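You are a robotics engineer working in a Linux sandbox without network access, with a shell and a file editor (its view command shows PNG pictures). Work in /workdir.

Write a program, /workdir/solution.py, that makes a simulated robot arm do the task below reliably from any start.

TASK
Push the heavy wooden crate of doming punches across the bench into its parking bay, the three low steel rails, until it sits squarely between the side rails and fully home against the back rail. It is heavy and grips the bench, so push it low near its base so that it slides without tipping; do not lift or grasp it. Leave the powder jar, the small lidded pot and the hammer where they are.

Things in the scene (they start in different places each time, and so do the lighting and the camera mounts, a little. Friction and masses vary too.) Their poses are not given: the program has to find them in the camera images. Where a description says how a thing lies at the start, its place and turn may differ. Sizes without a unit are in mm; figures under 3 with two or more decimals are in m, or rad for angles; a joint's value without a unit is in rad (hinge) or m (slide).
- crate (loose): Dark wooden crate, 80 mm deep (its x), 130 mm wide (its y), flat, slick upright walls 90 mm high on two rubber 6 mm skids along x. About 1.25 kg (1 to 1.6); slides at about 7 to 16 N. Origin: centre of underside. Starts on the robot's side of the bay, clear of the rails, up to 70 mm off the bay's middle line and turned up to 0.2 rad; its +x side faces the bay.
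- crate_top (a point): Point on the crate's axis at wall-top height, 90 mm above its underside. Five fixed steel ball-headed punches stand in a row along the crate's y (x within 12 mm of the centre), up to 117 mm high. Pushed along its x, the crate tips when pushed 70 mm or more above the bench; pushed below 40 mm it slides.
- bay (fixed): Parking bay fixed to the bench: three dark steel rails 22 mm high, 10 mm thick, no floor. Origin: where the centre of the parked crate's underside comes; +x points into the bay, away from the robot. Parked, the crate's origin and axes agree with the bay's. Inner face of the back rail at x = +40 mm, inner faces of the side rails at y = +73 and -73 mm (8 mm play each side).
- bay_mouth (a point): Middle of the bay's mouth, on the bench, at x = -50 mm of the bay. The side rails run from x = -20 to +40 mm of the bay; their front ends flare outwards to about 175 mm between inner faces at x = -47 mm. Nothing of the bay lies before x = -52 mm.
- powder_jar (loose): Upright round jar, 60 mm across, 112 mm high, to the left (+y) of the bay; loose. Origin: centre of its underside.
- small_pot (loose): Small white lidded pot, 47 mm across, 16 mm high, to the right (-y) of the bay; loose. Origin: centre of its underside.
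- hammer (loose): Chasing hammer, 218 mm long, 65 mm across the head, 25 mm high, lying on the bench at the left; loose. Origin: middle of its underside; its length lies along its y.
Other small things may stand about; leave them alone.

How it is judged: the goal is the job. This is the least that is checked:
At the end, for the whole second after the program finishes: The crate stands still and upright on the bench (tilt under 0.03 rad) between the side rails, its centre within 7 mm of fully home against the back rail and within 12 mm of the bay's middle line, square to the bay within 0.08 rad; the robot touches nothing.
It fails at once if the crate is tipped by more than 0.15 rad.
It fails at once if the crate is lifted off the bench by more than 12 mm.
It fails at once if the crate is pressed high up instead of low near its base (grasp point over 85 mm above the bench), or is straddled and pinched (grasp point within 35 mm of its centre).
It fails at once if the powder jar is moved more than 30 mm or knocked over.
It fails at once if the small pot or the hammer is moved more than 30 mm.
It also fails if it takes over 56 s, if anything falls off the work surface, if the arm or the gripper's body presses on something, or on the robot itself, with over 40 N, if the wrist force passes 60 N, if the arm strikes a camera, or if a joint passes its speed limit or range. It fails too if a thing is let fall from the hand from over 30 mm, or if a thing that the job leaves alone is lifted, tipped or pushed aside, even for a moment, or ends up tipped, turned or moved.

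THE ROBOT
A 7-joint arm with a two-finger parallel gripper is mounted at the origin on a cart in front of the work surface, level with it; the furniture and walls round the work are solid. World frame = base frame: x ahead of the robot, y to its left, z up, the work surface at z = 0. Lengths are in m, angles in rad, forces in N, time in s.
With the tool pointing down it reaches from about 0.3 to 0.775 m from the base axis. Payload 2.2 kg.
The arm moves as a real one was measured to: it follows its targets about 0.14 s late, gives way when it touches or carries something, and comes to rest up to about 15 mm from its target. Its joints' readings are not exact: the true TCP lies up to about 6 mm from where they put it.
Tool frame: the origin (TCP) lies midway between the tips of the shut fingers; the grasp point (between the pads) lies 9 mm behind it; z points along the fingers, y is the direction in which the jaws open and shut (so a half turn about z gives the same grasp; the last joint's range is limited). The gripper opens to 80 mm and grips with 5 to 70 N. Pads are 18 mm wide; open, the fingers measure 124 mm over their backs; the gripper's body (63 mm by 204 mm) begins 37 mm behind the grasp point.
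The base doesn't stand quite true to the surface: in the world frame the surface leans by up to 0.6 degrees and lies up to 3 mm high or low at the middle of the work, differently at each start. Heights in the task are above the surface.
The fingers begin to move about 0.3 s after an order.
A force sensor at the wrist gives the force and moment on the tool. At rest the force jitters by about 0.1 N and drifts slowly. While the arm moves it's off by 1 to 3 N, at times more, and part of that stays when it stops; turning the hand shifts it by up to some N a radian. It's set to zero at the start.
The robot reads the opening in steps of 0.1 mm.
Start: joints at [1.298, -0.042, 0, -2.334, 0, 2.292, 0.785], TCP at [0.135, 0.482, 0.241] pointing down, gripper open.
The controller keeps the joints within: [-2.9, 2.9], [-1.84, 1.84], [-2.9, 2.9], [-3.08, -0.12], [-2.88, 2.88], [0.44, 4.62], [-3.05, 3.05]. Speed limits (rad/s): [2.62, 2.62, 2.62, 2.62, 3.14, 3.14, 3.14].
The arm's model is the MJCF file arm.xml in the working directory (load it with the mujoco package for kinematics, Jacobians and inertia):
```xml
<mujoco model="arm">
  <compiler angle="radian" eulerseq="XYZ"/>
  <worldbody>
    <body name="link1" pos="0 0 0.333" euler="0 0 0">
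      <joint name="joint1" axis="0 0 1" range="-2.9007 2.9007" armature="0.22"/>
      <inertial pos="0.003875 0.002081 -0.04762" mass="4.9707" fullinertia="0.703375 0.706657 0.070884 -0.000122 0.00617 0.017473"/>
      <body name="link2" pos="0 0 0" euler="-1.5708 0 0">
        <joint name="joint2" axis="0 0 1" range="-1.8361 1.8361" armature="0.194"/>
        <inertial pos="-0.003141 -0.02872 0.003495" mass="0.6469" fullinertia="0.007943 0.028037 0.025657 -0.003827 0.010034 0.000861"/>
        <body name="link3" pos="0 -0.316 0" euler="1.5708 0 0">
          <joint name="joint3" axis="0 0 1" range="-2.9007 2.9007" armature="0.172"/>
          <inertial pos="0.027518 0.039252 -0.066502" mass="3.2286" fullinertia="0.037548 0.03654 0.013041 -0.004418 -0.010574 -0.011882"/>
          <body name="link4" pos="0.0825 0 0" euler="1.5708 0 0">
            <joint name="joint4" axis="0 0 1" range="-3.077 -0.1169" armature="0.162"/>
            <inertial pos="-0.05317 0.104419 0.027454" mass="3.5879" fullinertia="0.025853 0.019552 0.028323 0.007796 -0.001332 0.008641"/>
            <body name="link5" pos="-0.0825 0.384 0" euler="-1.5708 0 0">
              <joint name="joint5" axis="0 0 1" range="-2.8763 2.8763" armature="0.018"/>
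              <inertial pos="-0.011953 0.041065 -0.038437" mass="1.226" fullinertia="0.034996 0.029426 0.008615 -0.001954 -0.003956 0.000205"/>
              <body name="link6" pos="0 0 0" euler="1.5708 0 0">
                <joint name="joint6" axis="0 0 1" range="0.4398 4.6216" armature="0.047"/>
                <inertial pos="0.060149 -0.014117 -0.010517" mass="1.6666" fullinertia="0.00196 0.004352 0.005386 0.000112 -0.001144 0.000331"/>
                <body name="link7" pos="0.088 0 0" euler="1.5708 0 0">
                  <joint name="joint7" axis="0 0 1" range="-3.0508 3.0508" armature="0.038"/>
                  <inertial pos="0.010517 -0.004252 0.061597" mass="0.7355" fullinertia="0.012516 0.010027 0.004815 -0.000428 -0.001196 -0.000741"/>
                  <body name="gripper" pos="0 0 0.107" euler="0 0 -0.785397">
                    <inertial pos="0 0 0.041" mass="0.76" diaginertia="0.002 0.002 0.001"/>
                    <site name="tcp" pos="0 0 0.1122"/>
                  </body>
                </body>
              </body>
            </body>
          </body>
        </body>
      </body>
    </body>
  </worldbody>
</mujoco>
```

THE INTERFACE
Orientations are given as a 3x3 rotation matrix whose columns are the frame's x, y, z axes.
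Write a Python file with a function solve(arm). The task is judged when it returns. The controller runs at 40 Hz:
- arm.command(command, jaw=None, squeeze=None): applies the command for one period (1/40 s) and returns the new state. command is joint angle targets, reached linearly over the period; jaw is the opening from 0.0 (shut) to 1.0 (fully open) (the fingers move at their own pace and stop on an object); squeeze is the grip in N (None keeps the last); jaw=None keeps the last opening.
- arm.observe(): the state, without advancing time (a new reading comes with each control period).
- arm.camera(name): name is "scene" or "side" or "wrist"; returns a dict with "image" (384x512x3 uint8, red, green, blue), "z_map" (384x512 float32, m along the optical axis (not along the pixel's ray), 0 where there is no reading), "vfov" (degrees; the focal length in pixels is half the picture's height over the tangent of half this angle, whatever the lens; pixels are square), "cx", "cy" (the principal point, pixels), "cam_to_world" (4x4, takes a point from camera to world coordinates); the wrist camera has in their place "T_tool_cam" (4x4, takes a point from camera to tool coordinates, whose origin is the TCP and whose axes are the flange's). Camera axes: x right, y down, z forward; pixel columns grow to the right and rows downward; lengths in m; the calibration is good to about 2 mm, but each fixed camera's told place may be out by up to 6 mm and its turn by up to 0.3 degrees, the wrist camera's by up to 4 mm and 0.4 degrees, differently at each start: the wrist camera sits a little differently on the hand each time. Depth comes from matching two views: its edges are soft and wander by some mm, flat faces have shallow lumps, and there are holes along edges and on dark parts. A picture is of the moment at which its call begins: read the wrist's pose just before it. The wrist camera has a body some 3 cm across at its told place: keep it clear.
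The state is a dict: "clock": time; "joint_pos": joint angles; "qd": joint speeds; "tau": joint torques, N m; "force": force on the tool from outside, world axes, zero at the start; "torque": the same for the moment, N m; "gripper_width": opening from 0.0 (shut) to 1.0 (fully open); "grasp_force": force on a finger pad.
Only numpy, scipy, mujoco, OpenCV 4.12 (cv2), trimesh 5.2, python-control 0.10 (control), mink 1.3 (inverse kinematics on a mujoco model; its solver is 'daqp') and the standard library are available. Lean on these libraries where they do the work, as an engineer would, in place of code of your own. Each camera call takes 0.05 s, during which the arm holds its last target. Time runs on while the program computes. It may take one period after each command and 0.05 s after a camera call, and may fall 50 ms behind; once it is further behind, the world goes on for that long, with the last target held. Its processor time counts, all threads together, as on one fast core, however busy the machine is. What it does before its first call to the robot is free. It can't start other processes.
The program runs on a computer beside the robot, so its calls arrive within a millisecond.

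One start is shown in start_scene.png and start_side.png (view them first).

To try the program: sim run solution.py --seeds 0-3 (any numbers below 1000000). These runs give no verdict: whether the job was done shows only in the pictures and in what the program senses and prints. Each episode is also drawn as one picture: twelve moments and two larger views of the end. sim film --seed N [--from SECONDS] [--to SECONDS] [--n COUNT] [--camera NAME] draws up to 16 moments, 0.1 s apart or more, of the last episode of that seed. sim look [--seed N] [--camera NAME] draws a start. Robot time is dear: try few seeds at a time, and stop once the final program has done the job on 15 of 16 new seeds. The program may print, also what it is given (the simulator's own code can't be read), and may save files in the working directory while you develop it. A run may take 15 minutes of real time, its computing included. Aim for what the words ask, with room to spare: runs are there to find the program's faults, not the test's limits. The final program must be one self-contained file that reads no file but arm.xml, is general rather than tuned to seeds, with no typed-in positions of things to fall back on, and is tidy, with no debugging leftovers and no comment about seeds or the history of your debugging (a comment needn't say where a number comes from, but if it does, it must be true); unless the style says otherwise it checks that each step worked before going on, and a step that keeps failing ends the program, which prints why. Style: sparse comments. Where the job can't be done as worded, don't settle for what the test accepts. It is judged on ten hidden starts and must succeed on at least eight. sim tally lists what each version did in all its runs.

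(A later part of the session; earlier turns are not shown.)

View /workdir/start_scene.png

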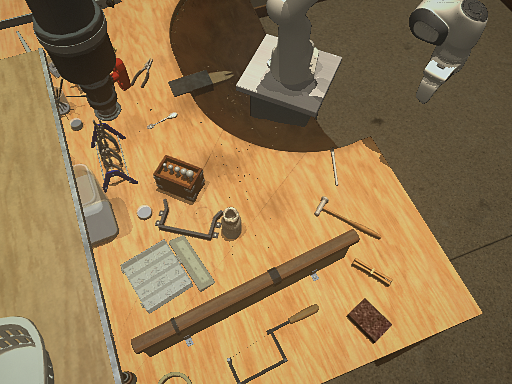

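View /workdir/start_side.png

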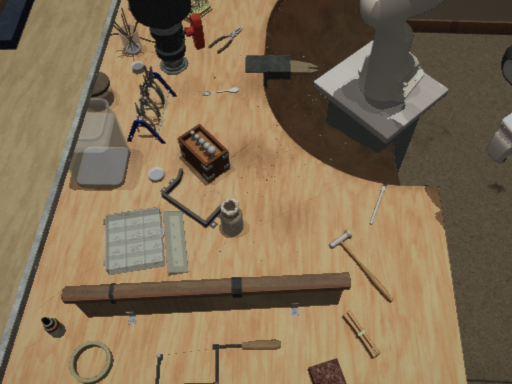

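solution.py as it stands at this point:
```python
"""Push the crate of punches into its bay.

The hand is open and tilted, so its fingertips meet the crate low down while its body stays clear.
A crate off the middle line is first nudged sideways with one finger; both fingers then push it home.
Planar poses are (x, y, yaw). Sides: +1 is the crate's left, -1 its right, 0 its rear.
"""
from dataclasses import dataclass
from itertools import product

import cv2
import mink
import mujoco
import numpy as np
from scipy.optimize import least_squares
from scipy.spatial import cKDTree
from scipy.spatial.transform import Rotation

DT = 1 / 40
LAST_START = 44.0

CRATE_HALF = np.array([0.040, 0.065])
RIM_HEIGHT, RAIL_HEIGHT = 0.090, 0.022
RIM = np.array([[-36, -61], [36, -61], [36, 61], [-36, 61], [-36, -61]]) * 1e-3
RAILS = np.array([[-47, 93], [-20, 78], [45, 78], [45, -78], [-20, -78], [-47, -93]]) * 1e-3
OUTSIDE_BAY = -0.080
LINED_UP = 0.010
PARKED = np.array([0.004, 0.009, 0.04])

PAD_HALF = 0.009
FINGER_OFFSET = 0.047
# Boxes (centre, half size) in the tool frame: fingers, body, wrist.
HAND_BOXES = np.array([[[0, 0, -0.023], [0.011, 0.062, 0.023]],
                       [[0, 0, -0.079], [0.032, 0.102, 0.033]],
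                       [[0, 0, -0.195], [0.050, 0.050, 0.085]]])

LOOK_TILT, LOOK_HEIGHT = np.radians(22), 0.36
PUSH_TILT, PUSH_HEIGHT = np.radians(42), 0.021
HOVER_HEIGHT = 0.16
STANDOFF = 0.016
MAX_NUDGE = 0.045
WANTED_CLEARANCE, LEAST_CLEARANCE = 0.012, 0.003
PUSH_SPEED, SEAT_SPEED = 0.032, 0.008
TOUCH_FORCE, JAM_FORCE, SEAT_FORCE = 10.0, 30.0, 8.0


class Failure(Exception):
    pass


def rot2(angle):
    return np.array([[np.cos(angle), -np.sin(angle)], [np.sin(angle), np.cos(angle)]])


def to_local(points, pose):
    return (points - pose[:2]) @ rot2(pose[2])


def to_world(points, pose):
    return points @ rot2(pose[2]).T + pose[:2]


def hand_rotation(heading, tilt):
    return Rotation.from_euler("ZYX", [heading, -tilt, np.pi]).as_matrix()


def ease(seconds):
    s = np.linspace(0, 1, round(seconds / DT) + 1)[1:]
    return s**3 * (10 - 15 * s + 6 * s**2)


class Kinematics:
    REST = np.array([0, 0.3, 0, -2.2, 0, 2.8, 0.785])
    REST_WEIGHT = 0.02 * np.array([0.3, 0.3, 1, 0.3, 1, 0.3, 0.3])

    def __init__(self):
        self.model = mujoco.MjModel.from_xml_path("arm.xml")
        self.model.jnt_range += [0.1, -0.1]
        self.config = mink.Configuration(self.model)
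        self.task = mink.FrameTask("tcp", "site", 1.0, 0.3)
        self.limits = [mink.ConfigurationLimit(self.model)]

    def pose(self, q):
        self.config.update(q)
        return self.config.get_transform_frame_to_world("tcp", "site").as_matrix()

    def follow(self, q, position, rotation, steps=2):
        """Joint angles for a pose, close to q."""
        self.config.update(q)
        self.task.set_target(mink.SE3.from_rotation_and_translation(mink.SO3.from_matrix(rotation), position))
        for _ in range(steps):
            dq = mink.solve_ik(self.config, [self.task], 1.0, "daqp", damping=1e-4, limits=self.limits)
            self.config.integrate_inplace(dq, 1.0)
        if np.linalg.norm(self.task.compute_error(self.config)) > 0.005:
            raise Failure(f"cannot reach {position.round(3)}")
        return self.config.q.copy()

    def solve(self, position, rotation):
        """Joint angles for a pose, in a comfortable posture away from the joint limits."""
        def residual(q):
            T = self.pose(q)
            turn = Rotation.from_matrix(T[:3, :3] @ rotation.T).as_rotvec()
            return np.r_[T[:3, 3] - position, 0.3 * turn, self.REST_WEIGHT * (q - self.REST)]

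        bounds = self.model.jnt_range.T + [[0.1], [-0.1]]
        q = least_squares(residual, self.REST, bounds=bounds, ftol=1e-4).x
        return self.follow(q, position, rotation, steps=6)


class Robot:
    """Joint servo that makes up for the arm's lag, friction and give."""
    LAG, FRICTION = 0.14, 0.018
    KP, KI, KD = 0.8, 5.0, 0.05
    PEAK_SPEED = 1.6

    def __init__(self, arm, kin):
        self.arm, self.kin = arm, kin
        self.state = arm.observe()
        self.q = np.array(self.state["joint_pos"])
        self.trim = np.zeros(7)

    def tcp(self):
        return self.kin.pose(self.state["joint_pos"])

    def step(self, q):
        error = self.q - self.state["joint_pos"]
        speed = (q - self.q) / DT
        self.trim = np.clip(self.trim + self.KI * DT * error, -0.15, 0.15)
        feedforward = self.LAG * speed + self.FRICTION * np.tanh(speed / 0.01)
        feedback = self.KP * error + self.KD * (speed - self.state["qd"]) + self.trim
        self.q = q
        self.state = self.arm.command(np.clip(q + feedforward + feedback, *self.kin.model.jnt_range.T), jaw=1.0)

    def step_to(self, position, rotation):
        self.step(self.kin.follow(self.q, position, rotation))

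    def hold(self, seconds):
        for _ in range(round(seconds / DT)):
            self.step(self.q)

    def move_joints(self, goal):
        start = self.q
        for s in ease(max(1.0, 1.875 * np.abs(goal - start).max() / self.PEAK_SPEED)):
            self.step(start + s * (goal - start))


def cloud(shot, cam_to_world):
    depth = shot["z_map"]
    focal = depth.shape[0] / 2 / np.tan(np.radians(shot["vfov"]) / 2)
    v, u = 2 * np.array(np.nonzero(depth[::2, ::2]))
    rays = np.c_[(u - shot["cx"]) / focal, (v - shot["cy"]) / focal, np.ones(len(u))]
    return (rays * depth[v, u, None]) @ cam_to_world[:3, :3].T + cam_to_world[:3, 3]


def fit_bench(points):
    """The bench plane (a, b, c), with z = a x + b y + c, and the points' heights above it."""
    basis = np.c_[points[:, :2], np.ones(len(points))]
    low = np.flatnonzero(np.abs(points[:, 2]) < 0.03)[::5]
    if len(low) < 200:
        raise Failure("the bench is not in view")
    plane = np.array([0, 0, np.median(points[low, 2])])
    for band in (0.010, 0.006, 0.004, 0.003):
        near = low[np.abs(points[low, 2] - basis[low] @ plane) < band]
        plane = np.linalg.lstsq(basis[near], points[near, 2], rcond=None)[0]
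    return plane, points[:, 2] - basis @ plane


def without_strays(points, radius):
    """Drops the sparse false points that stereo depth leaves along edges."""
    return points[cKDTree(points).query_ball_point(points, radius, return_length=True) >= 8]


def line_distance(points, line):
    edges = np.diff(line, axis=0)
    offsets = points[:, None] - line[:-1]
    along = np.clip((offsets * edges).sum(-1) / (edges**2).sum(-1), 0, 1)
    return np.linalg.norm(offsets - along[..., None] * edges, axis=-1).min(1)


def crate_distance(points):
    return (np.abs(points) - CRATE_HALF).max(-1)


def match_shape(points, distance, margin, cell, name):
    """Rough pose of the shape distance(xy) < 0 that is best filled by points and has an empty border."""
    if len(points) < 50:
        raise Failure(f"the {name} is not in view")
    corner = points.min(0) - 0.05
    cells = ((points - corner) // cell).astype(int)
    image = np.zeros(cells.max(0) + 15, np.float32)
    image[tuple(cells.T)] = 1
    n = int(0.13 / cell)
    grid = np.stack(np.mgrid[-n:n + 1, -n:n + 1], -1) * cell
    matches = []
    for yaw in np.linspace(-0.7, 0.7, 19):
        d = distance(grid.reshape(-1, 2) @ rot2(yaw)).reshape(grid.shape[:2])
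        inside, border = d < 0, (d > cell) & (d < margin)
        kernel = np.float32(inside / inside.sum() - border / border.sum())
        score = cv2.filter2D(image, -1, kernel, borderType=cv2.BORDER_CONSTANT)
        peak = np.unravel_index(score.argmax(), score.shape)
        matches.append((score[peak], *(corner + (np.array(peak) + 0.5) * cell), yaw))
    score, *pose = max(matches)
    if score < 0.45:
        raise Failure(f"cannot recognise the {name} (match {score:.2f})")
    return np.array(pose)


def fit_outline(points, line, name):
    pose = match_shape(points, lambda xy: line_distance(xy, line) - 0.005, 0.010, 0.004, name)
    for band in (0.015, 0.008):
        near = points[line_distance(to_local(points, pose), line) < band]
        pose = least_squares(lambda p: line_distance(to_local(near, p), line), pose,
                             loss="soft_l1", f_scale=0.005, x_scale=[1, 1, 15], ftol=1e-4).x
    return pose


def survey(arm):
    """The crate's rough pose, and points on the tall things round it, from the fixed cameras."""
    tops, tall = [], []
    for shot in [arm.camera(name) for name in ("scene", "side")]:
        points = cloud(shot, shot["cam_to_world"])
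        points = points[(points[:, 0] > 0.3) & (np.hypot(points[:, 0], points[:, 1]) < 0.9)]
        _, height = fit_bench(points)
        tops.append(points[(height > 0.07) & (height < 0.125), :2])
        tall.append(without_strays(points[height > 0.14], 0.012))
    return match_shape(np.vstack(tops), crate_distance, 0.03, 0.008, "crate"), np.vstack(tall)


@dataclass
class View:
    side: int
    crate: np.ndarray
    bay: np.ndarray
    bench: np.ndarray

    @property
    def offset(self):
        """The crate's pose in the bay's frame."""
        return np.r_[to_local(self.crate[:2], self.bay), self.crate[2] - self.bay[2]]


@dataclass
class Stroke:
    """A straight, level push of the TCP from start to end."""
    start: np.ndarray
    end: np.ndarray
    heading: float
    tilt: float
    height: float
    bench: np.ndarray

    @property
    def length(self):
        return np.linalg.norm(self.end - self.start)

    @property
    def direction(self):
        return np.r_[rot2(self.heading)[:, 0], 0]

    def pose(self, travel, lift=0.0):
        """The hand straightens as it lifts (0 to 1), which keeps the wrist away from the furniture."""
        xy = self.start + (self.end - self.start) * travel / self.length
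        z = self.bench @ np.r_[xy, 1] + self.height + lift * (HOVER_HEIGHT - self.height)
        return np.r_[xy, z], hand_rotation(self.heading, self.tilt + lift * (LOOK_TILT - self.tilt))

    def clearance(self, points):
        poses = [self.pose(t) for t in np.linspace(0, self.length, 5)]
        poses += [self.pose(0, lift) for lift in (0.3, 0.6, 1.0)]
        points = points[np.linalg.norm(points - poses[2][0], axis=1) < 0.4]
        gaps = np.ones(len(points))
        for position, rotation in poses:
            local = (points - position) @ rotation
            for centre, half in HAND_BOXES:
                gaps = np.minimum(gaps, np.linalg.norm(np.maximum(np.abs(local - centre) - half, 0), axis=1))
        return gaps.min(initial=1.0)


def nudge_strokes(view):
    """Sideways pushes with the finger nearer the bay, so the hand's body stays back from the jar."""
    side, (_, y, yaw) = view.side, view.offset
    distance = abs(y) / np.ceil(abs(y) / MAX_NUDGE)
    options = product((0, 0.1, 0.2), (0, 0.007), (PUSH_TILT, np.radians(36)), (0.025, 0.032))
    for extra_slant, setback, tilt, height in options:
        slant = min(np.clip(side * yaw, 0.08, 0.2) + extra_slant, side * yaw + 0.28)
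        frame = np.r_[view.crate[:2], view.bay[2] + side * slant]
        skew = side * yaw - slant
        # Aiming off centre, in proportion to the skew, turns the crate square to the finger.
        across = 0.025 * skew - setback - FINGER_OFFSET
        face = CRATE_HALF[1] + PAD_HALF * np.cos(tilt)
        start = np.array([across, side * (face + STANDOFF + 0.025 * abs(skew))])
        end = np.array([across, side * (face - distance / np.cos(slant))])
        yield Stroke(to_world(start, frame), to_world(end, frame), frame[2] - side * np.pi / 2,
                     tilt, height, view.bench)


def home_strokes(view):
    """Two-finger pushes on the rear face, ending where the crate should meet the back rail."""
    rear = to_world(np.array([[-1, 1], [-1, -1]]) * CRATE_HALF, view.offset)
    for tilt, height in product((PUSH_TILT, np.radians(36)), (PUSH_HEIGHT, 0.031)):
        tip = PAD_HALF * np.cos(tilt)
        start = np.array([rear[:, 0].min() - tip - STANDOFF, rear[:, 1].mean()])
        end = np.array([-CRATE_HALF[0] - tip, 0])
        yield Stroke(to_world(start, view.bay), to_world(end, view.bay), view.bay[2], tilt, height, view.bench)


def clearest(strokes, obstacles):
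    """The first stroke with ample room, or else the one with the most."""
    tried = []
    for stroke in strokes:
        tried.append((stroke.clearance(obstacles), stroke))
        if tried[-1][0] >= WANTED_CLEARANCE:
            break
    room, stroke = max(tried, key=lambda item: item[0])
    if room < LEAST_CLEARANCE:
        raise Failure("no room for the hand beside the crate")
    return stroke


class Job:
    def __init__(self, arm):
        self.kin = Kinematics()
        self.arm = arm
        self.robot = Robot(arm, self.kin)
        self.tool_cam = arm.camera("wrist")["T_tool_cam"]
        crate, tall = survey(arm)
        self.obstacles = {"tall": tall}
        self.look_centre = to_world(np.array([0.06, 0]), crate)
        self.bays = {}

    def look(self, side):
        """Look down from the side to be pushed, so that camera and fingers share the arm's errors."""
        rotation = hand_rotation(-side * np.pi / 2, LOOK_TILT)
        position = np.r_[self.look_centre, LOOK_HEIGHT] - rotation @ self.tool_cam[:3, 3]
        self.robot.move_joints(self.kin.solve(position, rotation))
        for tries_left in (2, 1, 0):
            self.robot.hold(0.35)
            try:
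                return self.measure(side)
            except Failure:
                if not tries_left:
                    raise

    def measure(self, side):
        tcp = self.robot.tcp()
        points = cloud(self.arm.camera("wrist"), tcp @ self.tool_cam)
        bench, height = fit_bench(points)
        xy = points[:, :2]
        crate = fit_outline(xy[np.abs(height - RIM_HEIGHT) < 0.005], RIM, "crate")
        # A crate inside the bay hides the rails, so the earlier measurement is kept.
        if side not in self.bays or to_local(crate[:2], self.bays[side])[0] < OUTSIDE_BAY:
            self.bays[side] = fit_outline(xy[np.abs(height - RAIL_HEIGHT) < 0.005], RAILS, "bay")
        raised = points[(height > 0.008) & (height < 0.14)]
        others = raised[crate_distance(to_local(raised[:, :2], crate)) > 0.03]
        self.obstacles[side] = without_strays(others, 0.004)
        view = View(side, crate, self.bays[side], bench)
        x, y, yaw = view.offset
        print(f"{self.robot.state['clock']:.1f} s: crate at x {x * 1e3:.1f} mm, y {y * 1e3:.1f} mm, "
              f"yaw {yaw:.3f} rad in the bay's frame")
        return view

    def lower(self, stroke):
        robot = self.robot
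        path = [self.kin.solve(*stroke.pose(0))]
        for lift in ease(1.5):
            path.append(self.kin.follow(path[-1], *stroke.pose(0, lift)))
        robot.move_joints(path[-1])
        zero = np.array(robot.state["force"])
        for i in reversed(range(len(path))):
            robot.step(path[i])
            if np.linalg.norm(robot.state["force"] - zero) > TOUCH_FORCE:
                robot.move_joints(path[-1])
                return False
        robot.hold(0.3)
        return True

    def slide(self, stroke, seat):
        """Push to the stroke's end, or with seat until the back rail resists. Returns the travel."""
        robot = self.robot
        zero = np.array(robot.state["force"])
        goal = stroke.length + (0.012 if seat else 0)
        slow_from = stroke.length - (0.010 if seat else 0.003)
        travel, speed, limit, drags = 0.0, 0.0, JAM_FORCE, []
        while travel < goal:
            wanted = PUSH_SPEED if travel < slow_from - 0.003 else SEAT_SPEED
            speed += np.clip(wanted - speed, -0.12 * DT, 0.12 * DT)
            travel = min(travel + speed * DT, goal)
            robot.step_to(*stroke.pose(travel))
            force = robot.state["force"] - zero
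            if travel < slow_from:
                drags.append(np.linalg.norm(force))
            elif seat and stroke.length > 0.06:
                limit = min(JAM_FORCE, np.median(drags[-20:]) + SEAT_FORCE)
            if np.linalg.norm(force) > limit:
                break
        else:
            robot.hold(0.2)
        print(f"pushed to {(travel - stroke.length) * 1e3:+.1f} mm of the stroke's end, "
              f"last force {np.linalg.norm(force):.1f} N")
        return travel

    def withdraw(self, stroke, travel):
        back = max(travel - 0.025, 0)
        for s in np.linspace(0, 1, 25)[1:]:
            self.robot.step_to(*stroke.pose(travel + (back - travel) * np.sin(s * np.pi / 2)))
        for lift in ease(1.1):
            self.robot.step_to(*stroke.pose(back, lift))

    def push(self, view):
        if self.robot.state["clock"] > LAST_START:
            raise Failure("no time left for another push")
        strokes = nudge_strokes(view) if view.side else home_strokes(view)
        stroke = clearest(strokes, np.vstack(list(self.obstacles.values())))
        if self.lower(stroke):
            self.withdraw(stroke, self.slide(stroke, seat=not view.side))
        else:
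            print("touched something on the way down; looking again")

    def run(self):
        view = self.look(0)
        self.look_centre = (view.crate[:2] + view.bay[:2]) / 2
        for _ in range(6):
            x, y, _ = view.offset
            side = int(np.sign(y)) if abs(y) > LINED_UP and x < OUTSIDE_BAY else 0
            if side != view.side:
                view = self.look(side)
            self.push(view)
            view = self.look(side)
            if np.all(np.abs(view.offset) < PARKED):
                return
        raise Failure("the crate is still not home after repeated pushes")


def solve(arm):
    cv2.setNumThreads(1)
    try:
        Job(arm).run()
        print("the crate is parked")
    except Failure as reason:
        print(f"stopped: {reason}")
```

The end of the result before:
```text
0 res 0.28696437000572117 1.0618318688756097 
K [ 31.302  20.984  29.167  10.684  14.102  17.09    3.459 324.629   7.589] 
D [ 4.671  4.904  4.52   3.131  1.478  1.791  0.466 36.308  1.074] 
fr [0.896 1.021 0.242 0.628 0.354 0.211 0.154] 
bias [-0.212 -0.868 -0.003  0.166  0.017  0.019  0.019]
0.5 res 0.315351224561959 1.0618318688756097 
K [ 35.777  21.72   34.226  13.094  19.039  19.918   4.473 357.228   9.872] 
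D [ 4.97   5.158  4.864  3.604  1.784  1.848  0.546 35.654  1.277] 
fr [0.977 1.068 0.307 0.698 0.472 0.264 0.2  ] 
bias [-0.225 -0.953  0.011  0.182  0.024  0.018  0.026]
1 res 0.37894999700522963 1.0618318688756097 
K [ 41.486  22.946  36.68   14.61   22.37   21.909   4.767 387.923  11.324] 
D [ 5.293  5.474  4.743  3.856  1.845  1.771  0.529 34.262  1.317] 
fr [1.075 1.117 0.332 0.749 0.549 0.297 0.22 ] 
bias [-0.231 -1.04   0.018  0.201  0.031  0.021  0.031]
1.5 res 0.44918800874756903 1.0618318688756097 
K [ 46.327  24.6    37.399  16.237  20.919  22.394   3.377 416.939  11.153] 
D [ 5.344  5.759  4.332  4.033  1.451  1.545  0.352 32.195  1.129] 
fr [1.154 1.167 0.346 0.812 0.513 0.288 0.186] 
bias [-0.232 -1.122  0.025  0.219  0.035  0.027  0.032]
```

```bash
cd /workdir; python - <<'E'
s=open('solution.py').read()
a=s.index('    def follow(self');b=s.index('def cloud(')
s=s[:a]+'''    def dynamics(self, q):
        """Inertia matrix and flange Jacobian."""
        self.config.update(q)
        jacobian = np.zeros((6, 7))
        mujoco.mj_jacBody(self.model, self.config.data, jacobian[:3], jacobian[3:], self.model.body("gripper").id)
        return self.config.get_inertia_matrix(), jacobian

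    def follow(self, q, position, rotation=None, steps=2):
        """Joint angles close to q for a TCP position and, if given, a rotation."""
        self.config.update(q)
        self.task.set_orientation_cost(0.0 if rotation is None else 0.3)
        rotation = self.pose(q)[:3, :3] if rotation is None else rotation
        self.task.set_target(mink.SE3.from_rotation_and_translation(mink.SO3.from_matrix(rotation), position))
        for _ in range(steps):
            dq = mink.solve_ik(self.config, [self.task], 1.0, "daqp", damping=1e-4, limits=self.limits)
            self.config.integrate_inplace(dq, 1.0)
        q = self.config.q.copy()
        if np.linalg.norm(self.pose(q)[:3, 3] - position) > 0.003:
            raise Failure(f"cannot reach {position.round(3)}")
        return q

    def solve(self, position, rotation, near=None):
        """Joint angles for a pose, in a comfortable posture or one like near."""
        rest = self.REST if near is None else near

        def residual(q):
            T = self.pose(q)
            turn = Rotation.from_matrix(T[:3, :3] @ rotation.T).as_rotvec()
            return np.r_[T[:3, 3] - position, 0.3 * turn, self.REST_WEIGHT * (q - rest)]

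        bounds = self.model.jnt_range.T + [[0.1], [-0.1]]
        q = least_squares(residual, np.clip(rest, *bounds), bounds=bounds, ftol=1e-4).x
        return self.follow(q, position, rotation if near is None else None, steps=4)


class Robot:
    """Joint servo that makes up for the arm's lag, friction and give, using a model of its impedance."""
    JOINT_STIFFNESS = np.diag([40, 27, 42, 19, 25, 23, 7])
    JOINT_DAMPING = np.diag([5, 5.5, 5, 4, 2, 2, 0.7])
    HAND_STIFFNESS = np.diag([400] * 3 + [12] * 3)
    HAND_DAMPING = np.diag([36] * 3 + [1.4] * 3)
    FRICTION = np.array([1.0, 1.0, 0.5, 0.75, 0.5, 0.3, 0.2])
    KP, KI, KD = 1.2, 5.0, 7.0
    PEAK_SPEED = 1.5

    def __init__(self, arm, kin):
        self.arm, self.kin = arm, kin
        self.state = arm.observe()
        self.q = np.array(self.state["joint_pos"])
        self.speed = np.zeros(7)
        self.trim = np.zeros(7)

    def tcp(self):
        return self.kin.pose(self.state["joint_pos"])

    def step(self, q):
        error = self.q - self.state["joint_pos"]
        speed = (q - self.q) / DT
        acceleration = (speed - self.speed) / DT + self.KD * (self.speed - self.state["qd"])
        inertia, J = self.kin.dynamics(q)
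        torque = (inertia @ acceleration + (self.JOINT_DAMPING + J.T @ self.HAND_DAMPING @ J) @ speed
                  + self.FRICTION * np.tanh(speed / 0.01))
        lead = np.linalg.solve(self.JOINT_STIFFNESS + J.T @ self.HAND_STIFFNESS @ J, torque)
        self.trim = np.clip(self.trim + self.KI * DT * error, -0.15, 0.15)
        self.q, self.speed = q, speed
        target = q + lead + self.KP * error + self.trim
        self.state = self.arm.command(np.clip(target, *self.kin.model.jnt_range.T), jaw=1.0)

    def hold(self, seconds):
        for _ in range(round(seconds / DT)):
            self.step(self.q)

    def glide(self, goal, seconds=1.0, max_force=np.inf):
        """Blend to goal with the TCP on a straight line. Returns False if stopped by a touch."""
        start, zero = self.q, np.array(self.state["force"])
        a, b = self.kin.pose(start)[:3, 3], self.kin.pose(goal)[:3, 3]
        for s in ease(max(seconds, 1.875 * np.abs(goal - start).max() / self.PEAK_SPEED)):
            self.step(self.kin.follow(start + s * (goal - start), a + s * (b - a), steps=3))
            if np.linalg.norm(self.state["force"] - zero) > max_force:
                return False
        return True


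'''+s[b:]
a=s.index('    def lower(self');b=s.index('    def run(self')
s=s[:a]+'''    def slide(self, stroke, seat):
        """Push to the stroke's end, or with seat until the back rail resists. Returns the travel."""
        robot = self.robot
        zero = np.array(robot.state["force"])
        slow_from = stroke.length - (0.012 if seat else 0.005)
        end = stroke.pose(stroke.length)[0]
        travel, speed, limit, drags = 0.0, 0.0, JAM_FORCE, []
        while travel < stroke.length + OVERTRAVEL:
            wanted = PUSH_SPEED if travel < slow_from else SEAT_SPEED
            speed += np.clip(wanted - speed, -0.1 * DT, 0.1 * DT)
            travel += speed * DT
            robot.step(self.kin.follow(robot.q, *stroke.pose(travel)))
            force = np.linalg.norm(robot.state["force"] - zero)
            if travel < slow_from:
                drags.append(force)
            elif seat and stroke.length > 0.06:
                limit = min(JAM_FORCE, np.median(drags[-20:]) + SEAT_FORCE)
            short = (end - robot.tcp()[:3, 3]) @ stroke.direction
            if force > limit or (short <= 0 and not seat):
                break
        print(f"push ended {-short * 1e3:+.1f} mm from its goal with {force:.1f} N")
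        return travel

    def push(self, view):
        robot, kin = self.robot, self.kin
        if robot.state["clock"] > LAST_START:
            raise Failure("no time left for another push")
        strokes = nudge_strokes(view) if view.side else home_strokes(view)
        stroke = clearest(strokes, np.vstack(list(self.obstacles.values())))
        low = kin.solve(*stroke.pose(0))
        robot.glide(kin.solve(*stroke.pose(0, lift=1), near=low))
        back = 0.0
        if robot.glide(low, 1.5, TOUCH_FORCE):
            robot.hold(0.2)
            back = max(self.slide(stroke, seat=not view.side) - 0.025, 0)
            robot.glide(kin.follow(robot.q, *stroke.pose(back), steps=4), 0.8)
        else:
            print("touched something on the way down")
        robot.glide(kin.solve(*stroke.pose(back, lift=1), near=robot.q), 1.2)

'''+s[b:]
s=s.replace("self.robot.move_joints(","self.robot.glide(")
s=s.replace("STANDOFF = 0.016","STANDOFF, OVERTRAVEL = 0.018, 0.014")
s=s.replace("PAD_HALF = 0.009\n","TIP_REACH = 0.005\n").replace("PAD_HALF * np.cos(tilt)","TIP_REACH").replace("        tip = TIP_REACH\n","").replace("- tip - STANDOFF","- TIP_REACH - STANDOFF").replace("- tip, 0","- TIP_REACH, 0")
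open('solution.py','w').write(s)
E
cat > off.py <<'E'
# offline check of paths and servo on a home-made arm model, with made-up layouts
import solution as S, sys, io, contextlib
from solution import *
np.set_printoptions(precision=3,suppress=True,linewidth=170)
class Arm:
    def __init__(s,dyn):
        s.dyn=dyn;s.m=mujoco.MjModel.from_xml_path('arm.xml');s.m.opt.gravity=0;s.m.opt.timestep=DT/10;s.m.dof_frictionloss[:]=[1.1,1.2,.7,.9,.6,.35,.25];s.m.opt.noslip_iterations=3;s.m.dof_solimp[:,:2]=.999
        s.d=mujoco.MjData(s.m);s.d.qpos=[1.298,-.042,0,-2.334,0,2.292,.785];s.c=[s.d.qpos.copy()]*2;s.t=0;s.J=np.zeros((6,7))
    def observe(s):return dict(clock=s.t,joint_pos=s.d.qpos.copy(),qd=s.d.qvel.copy(),force=np.zeros(3))
    def command(s,c,jaw=None):
        s.t+=DT
        if not s.dyn: s.d.qvel=(s.r.q-s.d.qpos)/DT;s.d.qpos=s.r.q;return s.observe()
        for i in range(10):
            cc=np.array([np.interp(i+1-8,[-10,0,10],x) for x in zip(s.c[-2],s.c[-1],c)])
            mujoco.mj_step1(s.m,s.d);mujoco.mj_jacBody(s.m,s.d,s.J[:3],s.J[3:],8);J=s.J
            K=np.diag([40,30,50,25,35,25,10])+J.T@np.diag([400]*3+[15]*3)@J;D=np.diag([4,6,5,5,3,2,1])+J.T@np.diag([37]*3+[2]*3)@J
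            s.d.qfrc_applied=K@(cc-s.d.qpos)-D@s.d.qvel+np.array([.2,.8,0,-.2,0,0,0]);mujoco.mj_step2(s.m,s.d)
        s.c.append(c);return s.observe()
def episode(seed,dyn):
    g=np.random.default_rng(seed);u=lambda a,b:a+(b-a)*g.beta(.4,.4)
    bay=np.array([u(.58,.74),u(-.135,.135),u(-.2,.2)]);off=np.array([u(-.14,-.105),u(-.07,.07),u(-.2,.2)])
    A=Arm(dyn);j=Job.__new__(Job);j.kin=Kinematics();j.robot=A.r=Robot(A,j.kin);j.obstacles={0:np.array([[9.,9,9]])}
    j.tool_cam=np.eye(4);j.tool_cam[:3,3]=[.083,0,-.093];j.look_centre=to_world(off[:2]+[.06,0],bay);L=[];mode=['free'];cur={}
    crate=lambda:np.r_[to_world(off[:2],bay),bay[2]+off[2]]
    j.measure=lambda side:View(side,crate(),bay,np.zeros(3))
    sl=j.slide
    def slide(k,seat):
        mode[0]='push';t=sl(k,seat);mode[0]='back';cur['n']=0
        if seat:off[:]=0
        else: off[1]-=np.sign(off[1])*abs(off[1])/np.ceil(abs(off[1])/MAX_NUDGE);off[2]*=.5
        return t
    j.slide=slide;st=j.robot.step
    gx=np.stack(np.meshgrid(np.linspace(-.04,.04,9),np.linspace(-.065,.065,14),np.linspace(0,.09,10)),-1).reshape(-1,3);gx=np.vstack([gx,[[0,y,.117] for y in np.linspace(-.05,.05,9)]])
    def step(q):
        st(q);T=j.robot.tcp();Tr=j.kin.pose(q)
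        if mode[0]=='back':
            cur['n']+=1
            if cur['n']>32:mode[0]='free'
        gap=1
        if mode[0]=='free':
            loc=(np.c_[to_world(gx[:,:2],crate()),gx[:,2]]-T[:3,3])@T[:3,:3]
            gap=min(np.linalg.norm(np.maximum(abs(loc-c)-h,0),axis=1).min() for c,h in list(HAND_BOXES)+[(np.array([.083,0,-.093]),.02)])
        e=np.linalg.norm(T[:3,3]-Tr[:3,3])
        L.append([gap,np.max(abs(A.d.qvel)/[2.62,2.62,2.62,2.62,3.14,3.14,3.14]),e,e*(mode[0]=='push'),T[2,3],j.kin.config.data.body('link5').xpos[0],A.d.qpos[5],abs(A.d.qpos[6])])
    j.robot.step=step
    with contextlib.redirect_stdout(io.StringIO()):
        try:j.run();r='ok'
        except Failure as f:r=str(f)
    L=np.array(L);return r,np.r_[A.t,L[:,0].min(),L[:,1].max(),L[:,2].max(),L[:,3].max(),L[:,4].min(),L[:,5].min(),L[:,6].max(),L[:,7].max()],bay
if __name__=='__main__':
    from multiprocessing import Pool
    dyn=int(sys.argv[1]);N=int(sys.argv[2])
    for a in sys.argv[3:]: exec('Robot.'+a)
    R=Pool(4).starmap(episode,[(i,dyn) for i in range(N)]);X=np.array([r[1] for r in R])
    print('t gap speed err pusherr zmin l5x q6 q7');print(X.min(0));print(np.median(X,0));print(X.max(0));print([(i,*r) for i,r in enumerate(R) if r[0]!='ok' or r[1][2]>.8 or r[1][1]<.006][:8])
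E
export OMP_NUM_THREADS=1 OPENBLAS_NUM_THREADS=1; time python off.py 0 120; python off.py 1 12; python off.py 1 12 KP=2 KI=8 KD=10
```

```text
t gap speed err pusherr zmin l5x q6 q7
[14.3    0.005  0.59   0.     0.     0.021  0.111  2.971  0.785]
[36.012  0.007  0.636  0.     0.     0.021  0.111  3.991  1.781]
[46.675  0.014  3.403  0.     0.     0.025  0.111  4.356  2.886]
[(1, 'ok', array([31.325,  0.006,  0.809,  0.   ,  0.   ,  0.021,  0.111,  4.174,  2.753]), array([ 0.581, -0.049,  0.141])), (5, 'ok', array([40.2  ,  0.005,  0.647,  0.   ,  0.   ,  0.021,  0.111,  3.691,  2.542]), array([ 0.71 , -0.133,  0.198])), (11, 'ok', array([36.2  ,  0.007,  1.262,  0.   ,  0.   ,  0.021,  0.111,  3.902,  1.28 ]), array([ 0.585,  0.135, -0.196])), (13, 'ok', array([37.15 ,  0.005,  0.662,  0.   ,  0.   ,  0.021,  0.111,  3.636,  1.659]), array([ 0.731, -0.134,  0.2  ])), (16, 'ok', array([37.275,  0.006,  0.675,  0.   ,  0.   ,  0.021,  0.111,  3.767,  1.712]), array([ 0.686, -0.125,  0.2  ])), (19, 'ok', array([44.05 ,  0.007,  3.004,  0.   ,  0.   ,  0.021,  0.111,  3.947,  1.183]), array([ 0.6  ,  0.129, -0.156])), (20, 'cannot reach [ 0.436 -0.159  0.182]', array([20.55 ,  0.014,  1.087,  0.   ,  0.   ,  0.025,  0.111,  3.287,  2.617]), array([ 0.616, -0.128,  0.195])), (30, 'cannot reach [ 0.436 -0.169  0.177]', array([24.4  ,  0.012,  3.403,  0.   ,  0.   ,  0.025,  0.111,  3.474,  1.816]), array([ 0.609, -0.132,  0.175]))]
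t gap speed err pusherr zmin l5x q6 q7
[15.3    0.006  0.599  0.004  0.001  0.02   0.111  3.693  0.89 ]
[35.487  0.007  0.63   0.005  0.001  0.02   0.111  3.898  1.475]
[40.2    0.007  1.606  0.017  0.002  0.02   0.111  4.276  2.876]
[(1, 'ok', array([31.35 ,  0.006,  0.939,  0.006,  0.002,  0.02 ,  0.111,  4.178,  2.757]), array([ 0.581, -0.049,  0.141])), (5, 'ok', array([40.2  ,  0.006,  0.656,  0.004,  0.001,  0.02 ,  0.111,  3.693,  2.547]), array([ 0.71 , -0.133,  0.198])), (11, 'ok', array([36.15 ,  0.007,  1.606,  0.017,  0.001,  0.02 ,  0.111,  3.902,  1.284]), array([ 0.585,  0.135, -0.196]))]
t gap speed err pusherr zmin l5x q6 q7
[15.3    0.006  0.597  0.003  0.001  0.02   0.111  3.692  0.888]
[35.512  0.007  0.628  0.004  0.001  0.02   0.111  3.897  1.474]
[40.225  0.007  1.613  0.018  0.001  0.021  0.111  4.274  2.873]
[(1, 'ok', array([31.375,  0.007,  0.929,  0.005,  0.001,  0.02 ,  0.111,  4.176,  2.755]), array([ 0.581, -0.049,  0.141])), (5, 'ok', array([40.225,  0.006,  0.655,  0.003,  0.001,  0.02 ,  0.111,  3.692,  2.545]), array([ 0.71 , -0.133,  0.198])), (11, 'ok', array([36.2  ,  0.007,  1.613,  0.018,  0.001,  0.02 ,  0.111,  3.901,  1.282]), array([ 0.585,  0.135, -0.196]))]

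real	0m28.068s
user	1m41.013s
sys	0m0.243s
```

```bash
cd /workdir; cat > t5.py <<'E'
from off import *
import sys
g=Robot.glide
def gl(s,goal,*a):
    qs=[];st=s.step
    print('->',goal,s.kin.pose(goal)[:3,3],round(s.state['clock'],1),file=sys.stderr)
    return g(s,goal,*a)
Robot.glide=gl
for i in (11,30,5): print(episode(i,0),file=sys.stderr)
E
python t5.py
```

```text
-> [ 0.119 -0.219  0.142 -2.666 -0.21   2.815  1.236] [0.465 0.123 0.243] 0
-> [ 0.049  0.026  0.023 -2.269  0.504  2.258 -1.044] [0.517 0.092 0.243] 1.8
-> [-1.971  0.654  1.766 -2.851 -0.582  2.679 -0.151] [0.372 0.058 0.16 ] 5.0
-> [-1.419  0.895  0.949 -2.792 -0.287  3.141 -0.824] [0.372 0.058 0.025] 7.6
-> [-1.319  0.903  0.942 -2.783 -0.261  3.202 -0.784] [0.379 0.084 0.025] 11.1
-> [-1.872  0.61   1.755 -2.834 -0.541  2.727 -0.112] [0.379 0.084 0.16 ] 11.9
-> [ 0.049  0.026  0.023 -2.269  0.504  2.258 -1.044] [0.517 0.092 0.243] 13.1
-> [ 0.141 -0.182  0.136 -2.626 -0.243  2.806  1.28 ] [0.475 0.135 0.243] 15.9
-> [ 0.488  0.165  0.254 -2.404  2.24   3.623 -0.632] [0.387 0.171 0.16 ] 19.1
-> [ 1.109  0.721 -0.262 -2.707  0.736  3.902  1.255] [0.387 0.171 0.021] 22.2
-> [ 0.89   0.793 -0.389 -2.408  0.502  3.722  1.162] [0.53  0.146 0.021] 32.4
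-> [ 1.315  0.313 -0.964 -2.455  0.284  2.956  1.131] [0.53  0.146 0.16 ] 33.2
-> [ 0.141 -0.182  0.136 -2.626 -0.243  2.806  1.28 ] [0.475 0.135 0.243] 34.4
('ok', array([36.2  ,  0.007,  1.262,  0.   ,  0.   ,  0.021,  0.111,  3.902,  1.28 ]), array([ 0.585,  0.135, -0.196]))
-> [-0.325 -0.029 -0.055 -2.439  0.365  2.745  0.091] [ 0.508 -0.202  0.243] 0
-> [-0.569  0.309  0.103 -1.851  0.335  1.958 -1.413] [ 0.55  -0.214  0.243] 2.4
-> [-0.914  0.361  0.236 -2.     0.215  2.068 -1.692] [ 0.447 -0.311  0.16 ] 4.6
-> [-0.991  0.807  0.26  -1.716  0.289  1.915 -1.816] [ 0.447 -0.311  0.025] 5.6
-> [-0.982  0.76   0.277 -1.814  0.311  1.972 -1.814] [ 0.445 -0.283  0.025] 9.3
-> [-0.901  0.311  0.256 -2.079  0.236  2.104 -1.676] [ 0.445 -0.283  0.16 ] 10.1
-> [-0.569  0.309  0.103 -1.851  0.335  1.958 -1.413] [ 0.55  -0.214  0.243] 11.3
-> [-0.896  0.305  0.255 -2.088  0.239  2.107 -1.676] [ 0.444 -0.28   0.16 ] 12.6
-> [-0.979  0.754  0.275 -1.824  0.316  1.977 -1.815] [ 0.444 -0.28   0.025] 13.6
-> [-0.969  0.715  0.293 -1.907  0.338  2.027 -1.813] [ 0.441 -0.254  0.025] 17.2
-> [-0.884  0.261  0.276 -2.156  0.261  2.138 -1.66 ] [ 0.441 -0.254  0.16 ] 18.0
-> [-0.569  0.309  0.103 -1.851  0.335  1.958 -1.413] [ 0.55  -0.214  0.243] 19.1
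-> [-0.255 -0.058 -0.072 -2.48   0.325  2.769  0.175] [ 0.508 -0.172  0.243] 20.5
-> [-2.185  0.462  1.529 -2.721 -0.835  2.948  0.7  ] [ 0.417 -0.168  0.16 ] 22.8
('cannot reach [ 0.436 -0.169  0.177]', array([24.4  ,  0.012,  3.403,  0.   ,  0.   ,  0.025,  0.111,  3.474,  1.816]), array([ 0.609, -0.132,  0.175]))
-> [-0.166  0.066  0.013 -2.337  0.16   2.779  0.493] [ 0.578 -0.09   0.243] 0
-> [ 0.148  0.356 -0.189 -1.822 -0.383  2.149  2.542] [ 0.636 -0.075  0.243] 2.2
-> [ 1.441  0.384 -1.373 -2.503  0.007  2.651  2.171] [ 0.488 -0.028  0.16 ] 5.1
-> [ 1.253  0.944 -0.965 -2.446  0.067  2.93   2.492] [ 0.488 -0.028  0.025] 6.7
-> [ 1.184  0.952 -0.961 -2.437  0.055  2.972  2.459] [ 0.495 -0.053  0.025] 10.3
-> [ 1.331  0.369 -1.324 -2.487 -0.022  2.672  2.141] [ 0.495 -0.053  0.16 ] 11.1
-> [ 0.148  0.356 -0.189 -1.822 -0.383  2.149  2.542] [ 0.636 -0.075  0.243] 12.3
-> [ 1.34   0.392 -1.336 -2.489  0.03   2.677  2.095] [ 0.494 -0.058  0.16 ] 14.1
-> [ 1.183  0.961 -0.961 -2.44   0.096  2.981  2.422] [ 0.494 -0.058  0.025] 15.6
-> [ 1.111  0.968 -0.955 -2.426  0.084  3.018  2.389] [ 0.501 -0.083  0.025] 19.1
-> [ 1.224  0.38  -1.279 -2.468  0.004  2.695  2.065] [ 0.501 -0.083  0.16 ] 19.9
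-> [ 0.148  0.356 -0.189 -1.822 -0.383  2.149  2.542] [ 0.636 -0.075  0.243] 21.1
-> [-0.231  0.119  0.035 -2.264  0.184  2.754  0.431] [ 0.594 -0.117  0.243] 22.9
-> [-1.524  0.349  1.09  -2.479 -0.389  2.938  0.444] [ 0.51  -0.173  0.16 ] 25.9
-> [-1.035  0.803  0.439 -2.429 -0.564  3.691  0.355] [ 0.51  -0.173  0.021] 27.5
-> [-0.789  0.939  0.469 -2.029 -0.398  3.481  0.395] [ 0.655 -0.144  0.021] 36.8
-> [-0.836  0.535  0.607 -2.017 -0.299  2.795  0.503] [ 0.655 -0.144  0.16 ] 37.6
-> [-0.231  0.119  0.035 -2.264  0.184  2.754  0.431] [ 0.594 -0.117  0.243] 38.8
('ok', array([40.2  ,  0.005,  0.647,  0.   ,  0.   ,  0.021,  0.111,  3.691,  2.542]), array([ 0.71 , -0.133,  0.198]))
```

```bash
cd /workdir; python - <<'E'
s=open('solution.py').read()
s=s.replace('''    def solve(self, position, rotation, near=None):
        """Joint angles for a pose, in a comfortable posture or one like near."""
        rest = self.REST if near is None else near

''','''    def solve(self, position, rotation):
        """Joint angles for a pose, in a comfortable posture away from the joint limits."""
''').replace("(q - rest)","(q - self.REST)").replace("np.clip(rest, *bounds)","self.REST").replace("rotation if near is None else None","rotation")
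s=s.replace("HOVER_HEIGHT = 0.16","HOVER_HEIGHT, HOVER_BLEND = 0.16, 0.6")
s=s.replace("self.tilt + lift * (LOOK_TILT","self.tilt + lift * HOVER_BLEND * (LOOK_TILT")
s=s.replace('''        low = kin.solve(*stroke.pose(0))
        robot.glide(kin.solve(*stroke.pose(0, lift=1), near=low))
''','''        high, low = robot.q, kin.solve(*stroke.pose(0))

        # Blending joints, with no exact rotation, avoids swings at the wrist's singularity.
        def hover(q, travel):
            return kin.follow(q + HOVER_BLEND * (high - q), stroke.pose(travel, lift=1)[0], steps=6)

        robot.glide(hover(low, 0))
''').replace("robot.glide(kin.solve(*stroke.pose(back, lift=1), near=robot.q), 1.2)","robot.glide(hover(robot.q, back), 1.2)")
open('solution.py','w').write(s)
t=open('off.py').read()
t=t.replace("j.kin.config.data.body('link5').xpos[0]","np.linalg.norm(j.kin.config.data.body('link5').xpos[:2])")
t=t.replace("        e=np.linalg","            cur['g']=min(cur.get('g',(1,)),(round(gap,4),round(A.t,1),round(T[2,3],3)))\n        e=np.linalg").replace("L[:,7].max()],bay","L[:,7].max()],bay,cur['g']")
open('off.py','w').write(t)
E
export OMP_NUM_THREADS=1 OPENBLAS_NUM_THREADS=1; time python off.py 0 240; python off.py 1 24
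```

```text
t gap speed err pusherr zmin l5x q6 q7
[14.3    0.     0.586  0.     0.     0.021  0.171  3.615  0.785]
[35.6    0.005  0.633  0.     0.     0.021  0.279  3.989  1.736]
[38.     0.007  1.255  0.     0.     0.021  0.38   4.361  2.9  ]
[(1, 'ok', array([28.6  ,  0.   ,  0.676,  0.   ,  0.   ,  0.021,  0.213,  4.174,  2.753]), array([ 0.581, -0.049,  0.141]), (np.float64(0.0004), 6.7, np.float64(0.097))), (2, 'ok', array([36.425,  0.005,  0.61 ,  0.   ,  0.   ,  0.021,  0.294,  3.963,  1.191]), array([ 0.647,  0.134, -0.048]), (np.float64(0.0053), 14.5, np.float64(0.092))), (3, 'ok', array([35.5  ,  0.006,  0.598,  0.   ,  0.   ,  0.021,  0.235,  4.083,  2.87 ]), array([ 0.592,  0.051, -0.191]), (np.float64(0.0057), 33.4, np.float64(0.069))), (4, 'ok', array([35.025,  0.005,  0.604,  0.   ,  0.   ,  0.021,  0.355,  3.871,  2.856]), array([0.74 , 0.072, 0.191]), (np.float64(0.0049), 33.0, np.float64(0.085))), (5, 'ok', array([37.6  ,  0.   ,  0.647,  0.   ,  0.   ,  0.021,  0.319,  3.691,  2.542]), array([ 0.71 , -0.133,  0.198]), (np.float64(0.0), 14.8, np.float64(0.088))), (7, 'ok', array([15.3  ,  0.005,  0.64 ,  0.   ,  0.   ,  0.021,  0.347,  3.891,  0.84 ]), array([ 0.733, -0.118, -0.2  ]), (np.float64(0.0054), 13.3, np.float64(0.085))), (8, 'ok', array([15.525,  0.005,  0.592,  0.   ,  0.   ,  0.021,  0.194,  4.272,  1.145]), array([0.595, 0.103, 0.04 ]), (np.float64(0.0051), 13.5, np.float64(0.08))), (9, 'ok', array([35.75 ,  0.004,  0.642,  0.   ,  0.   ,  0.021,  0.342,  3.859,  1.362]), array([ 0.731, -0.041, -0.2  ]), (np.float64(0.0044), 6.4, np.float64(0.088)))]
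t gap speed err pusherr zmin l5x q6 q7
[15.3    0.     0.603  0.004  0.001  0.02   0.194  3.639  0.84 ]
[35.312  0.005  0.632  0.005  0.001  0.02   0.315  3.93   2.153]
[37.6    0.007  1.035  0.008  0.002  0.02   0.359  4.276  2.876]
[(1, 'ok', array([28.625,  0.   ,  0.726,  0.005,  0.002,  0.02 ,  0.213,  4.177,  2.757]), array([ 0.581, -0.049,  0.141]), (np.float64(0.0), 6.7, np.float64(0.093))), (2, 'ok', array([36.425,  0.005,  0.617,  0.005,  0.001,  0.02 ,  0.294,  3.966,  1.19 ]), array([ 0.647,  0.134, -0.048]), (np.float64(0.0049), 14.5, np.float64(0.093))), (3, 'ok', array([35.375,  0.005,  0.608,  0.005,  0.002,  0.02 ,  0.235,  4.086,  2.876]), array([ 0.592,  0.051, -0.191]), (np.float64(0.0052), 33.3, np.float64(0.069))), (4, 'ok', array([35.25 ,  0.005,  0.615,  0.006,  0.001,  0.02 ,  0.355,  3.874,  2.856]), array([0.74 , 0.072, 0.191]), (np.float64(0.0049), 33.3, np.float64(0.085))), (5, 'ok', array([37.6  ,  0.   ,  0.656,  0.004,  0.001,  0.02 ,  0.319,  3.693,  2.547]), array([ 0.71 , -0.133,  0.198]), (np.float64(0.0), 14.8, np.float64(0.089))), (7, 'ok', array([15.3  ,  0.005,  0.648,  0.004,  0.001,  0.02 ,  0.347,  3.893,  0.84 ]), array([ 0.733, -0.118, -0.2  ]), (np.float64(0.0054), 13.3, np.float64(0.085))), (8, 'ok', array([15.525,  0.005,  0.619,  0.004,  0.002,  0.02 ,  0.194,  4.276,  1.146]), array([0.595, 0.103, 0.04 ]), (np.float64(0.0049), 13.5, np.float64(0.079))), (9, 'ok', array([35.75 ,  0.004,  0.651,  0.004,  0.001,  0.02 ,  0.342,  3.862,  1.362]), array([ 0.731, -0.041, -0.2  ]), (np.float64(0.0043), 6.4, np.float64(0.089)))]

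real	0m51.997s
user	3m14.790s
sys	0m0.280s
```

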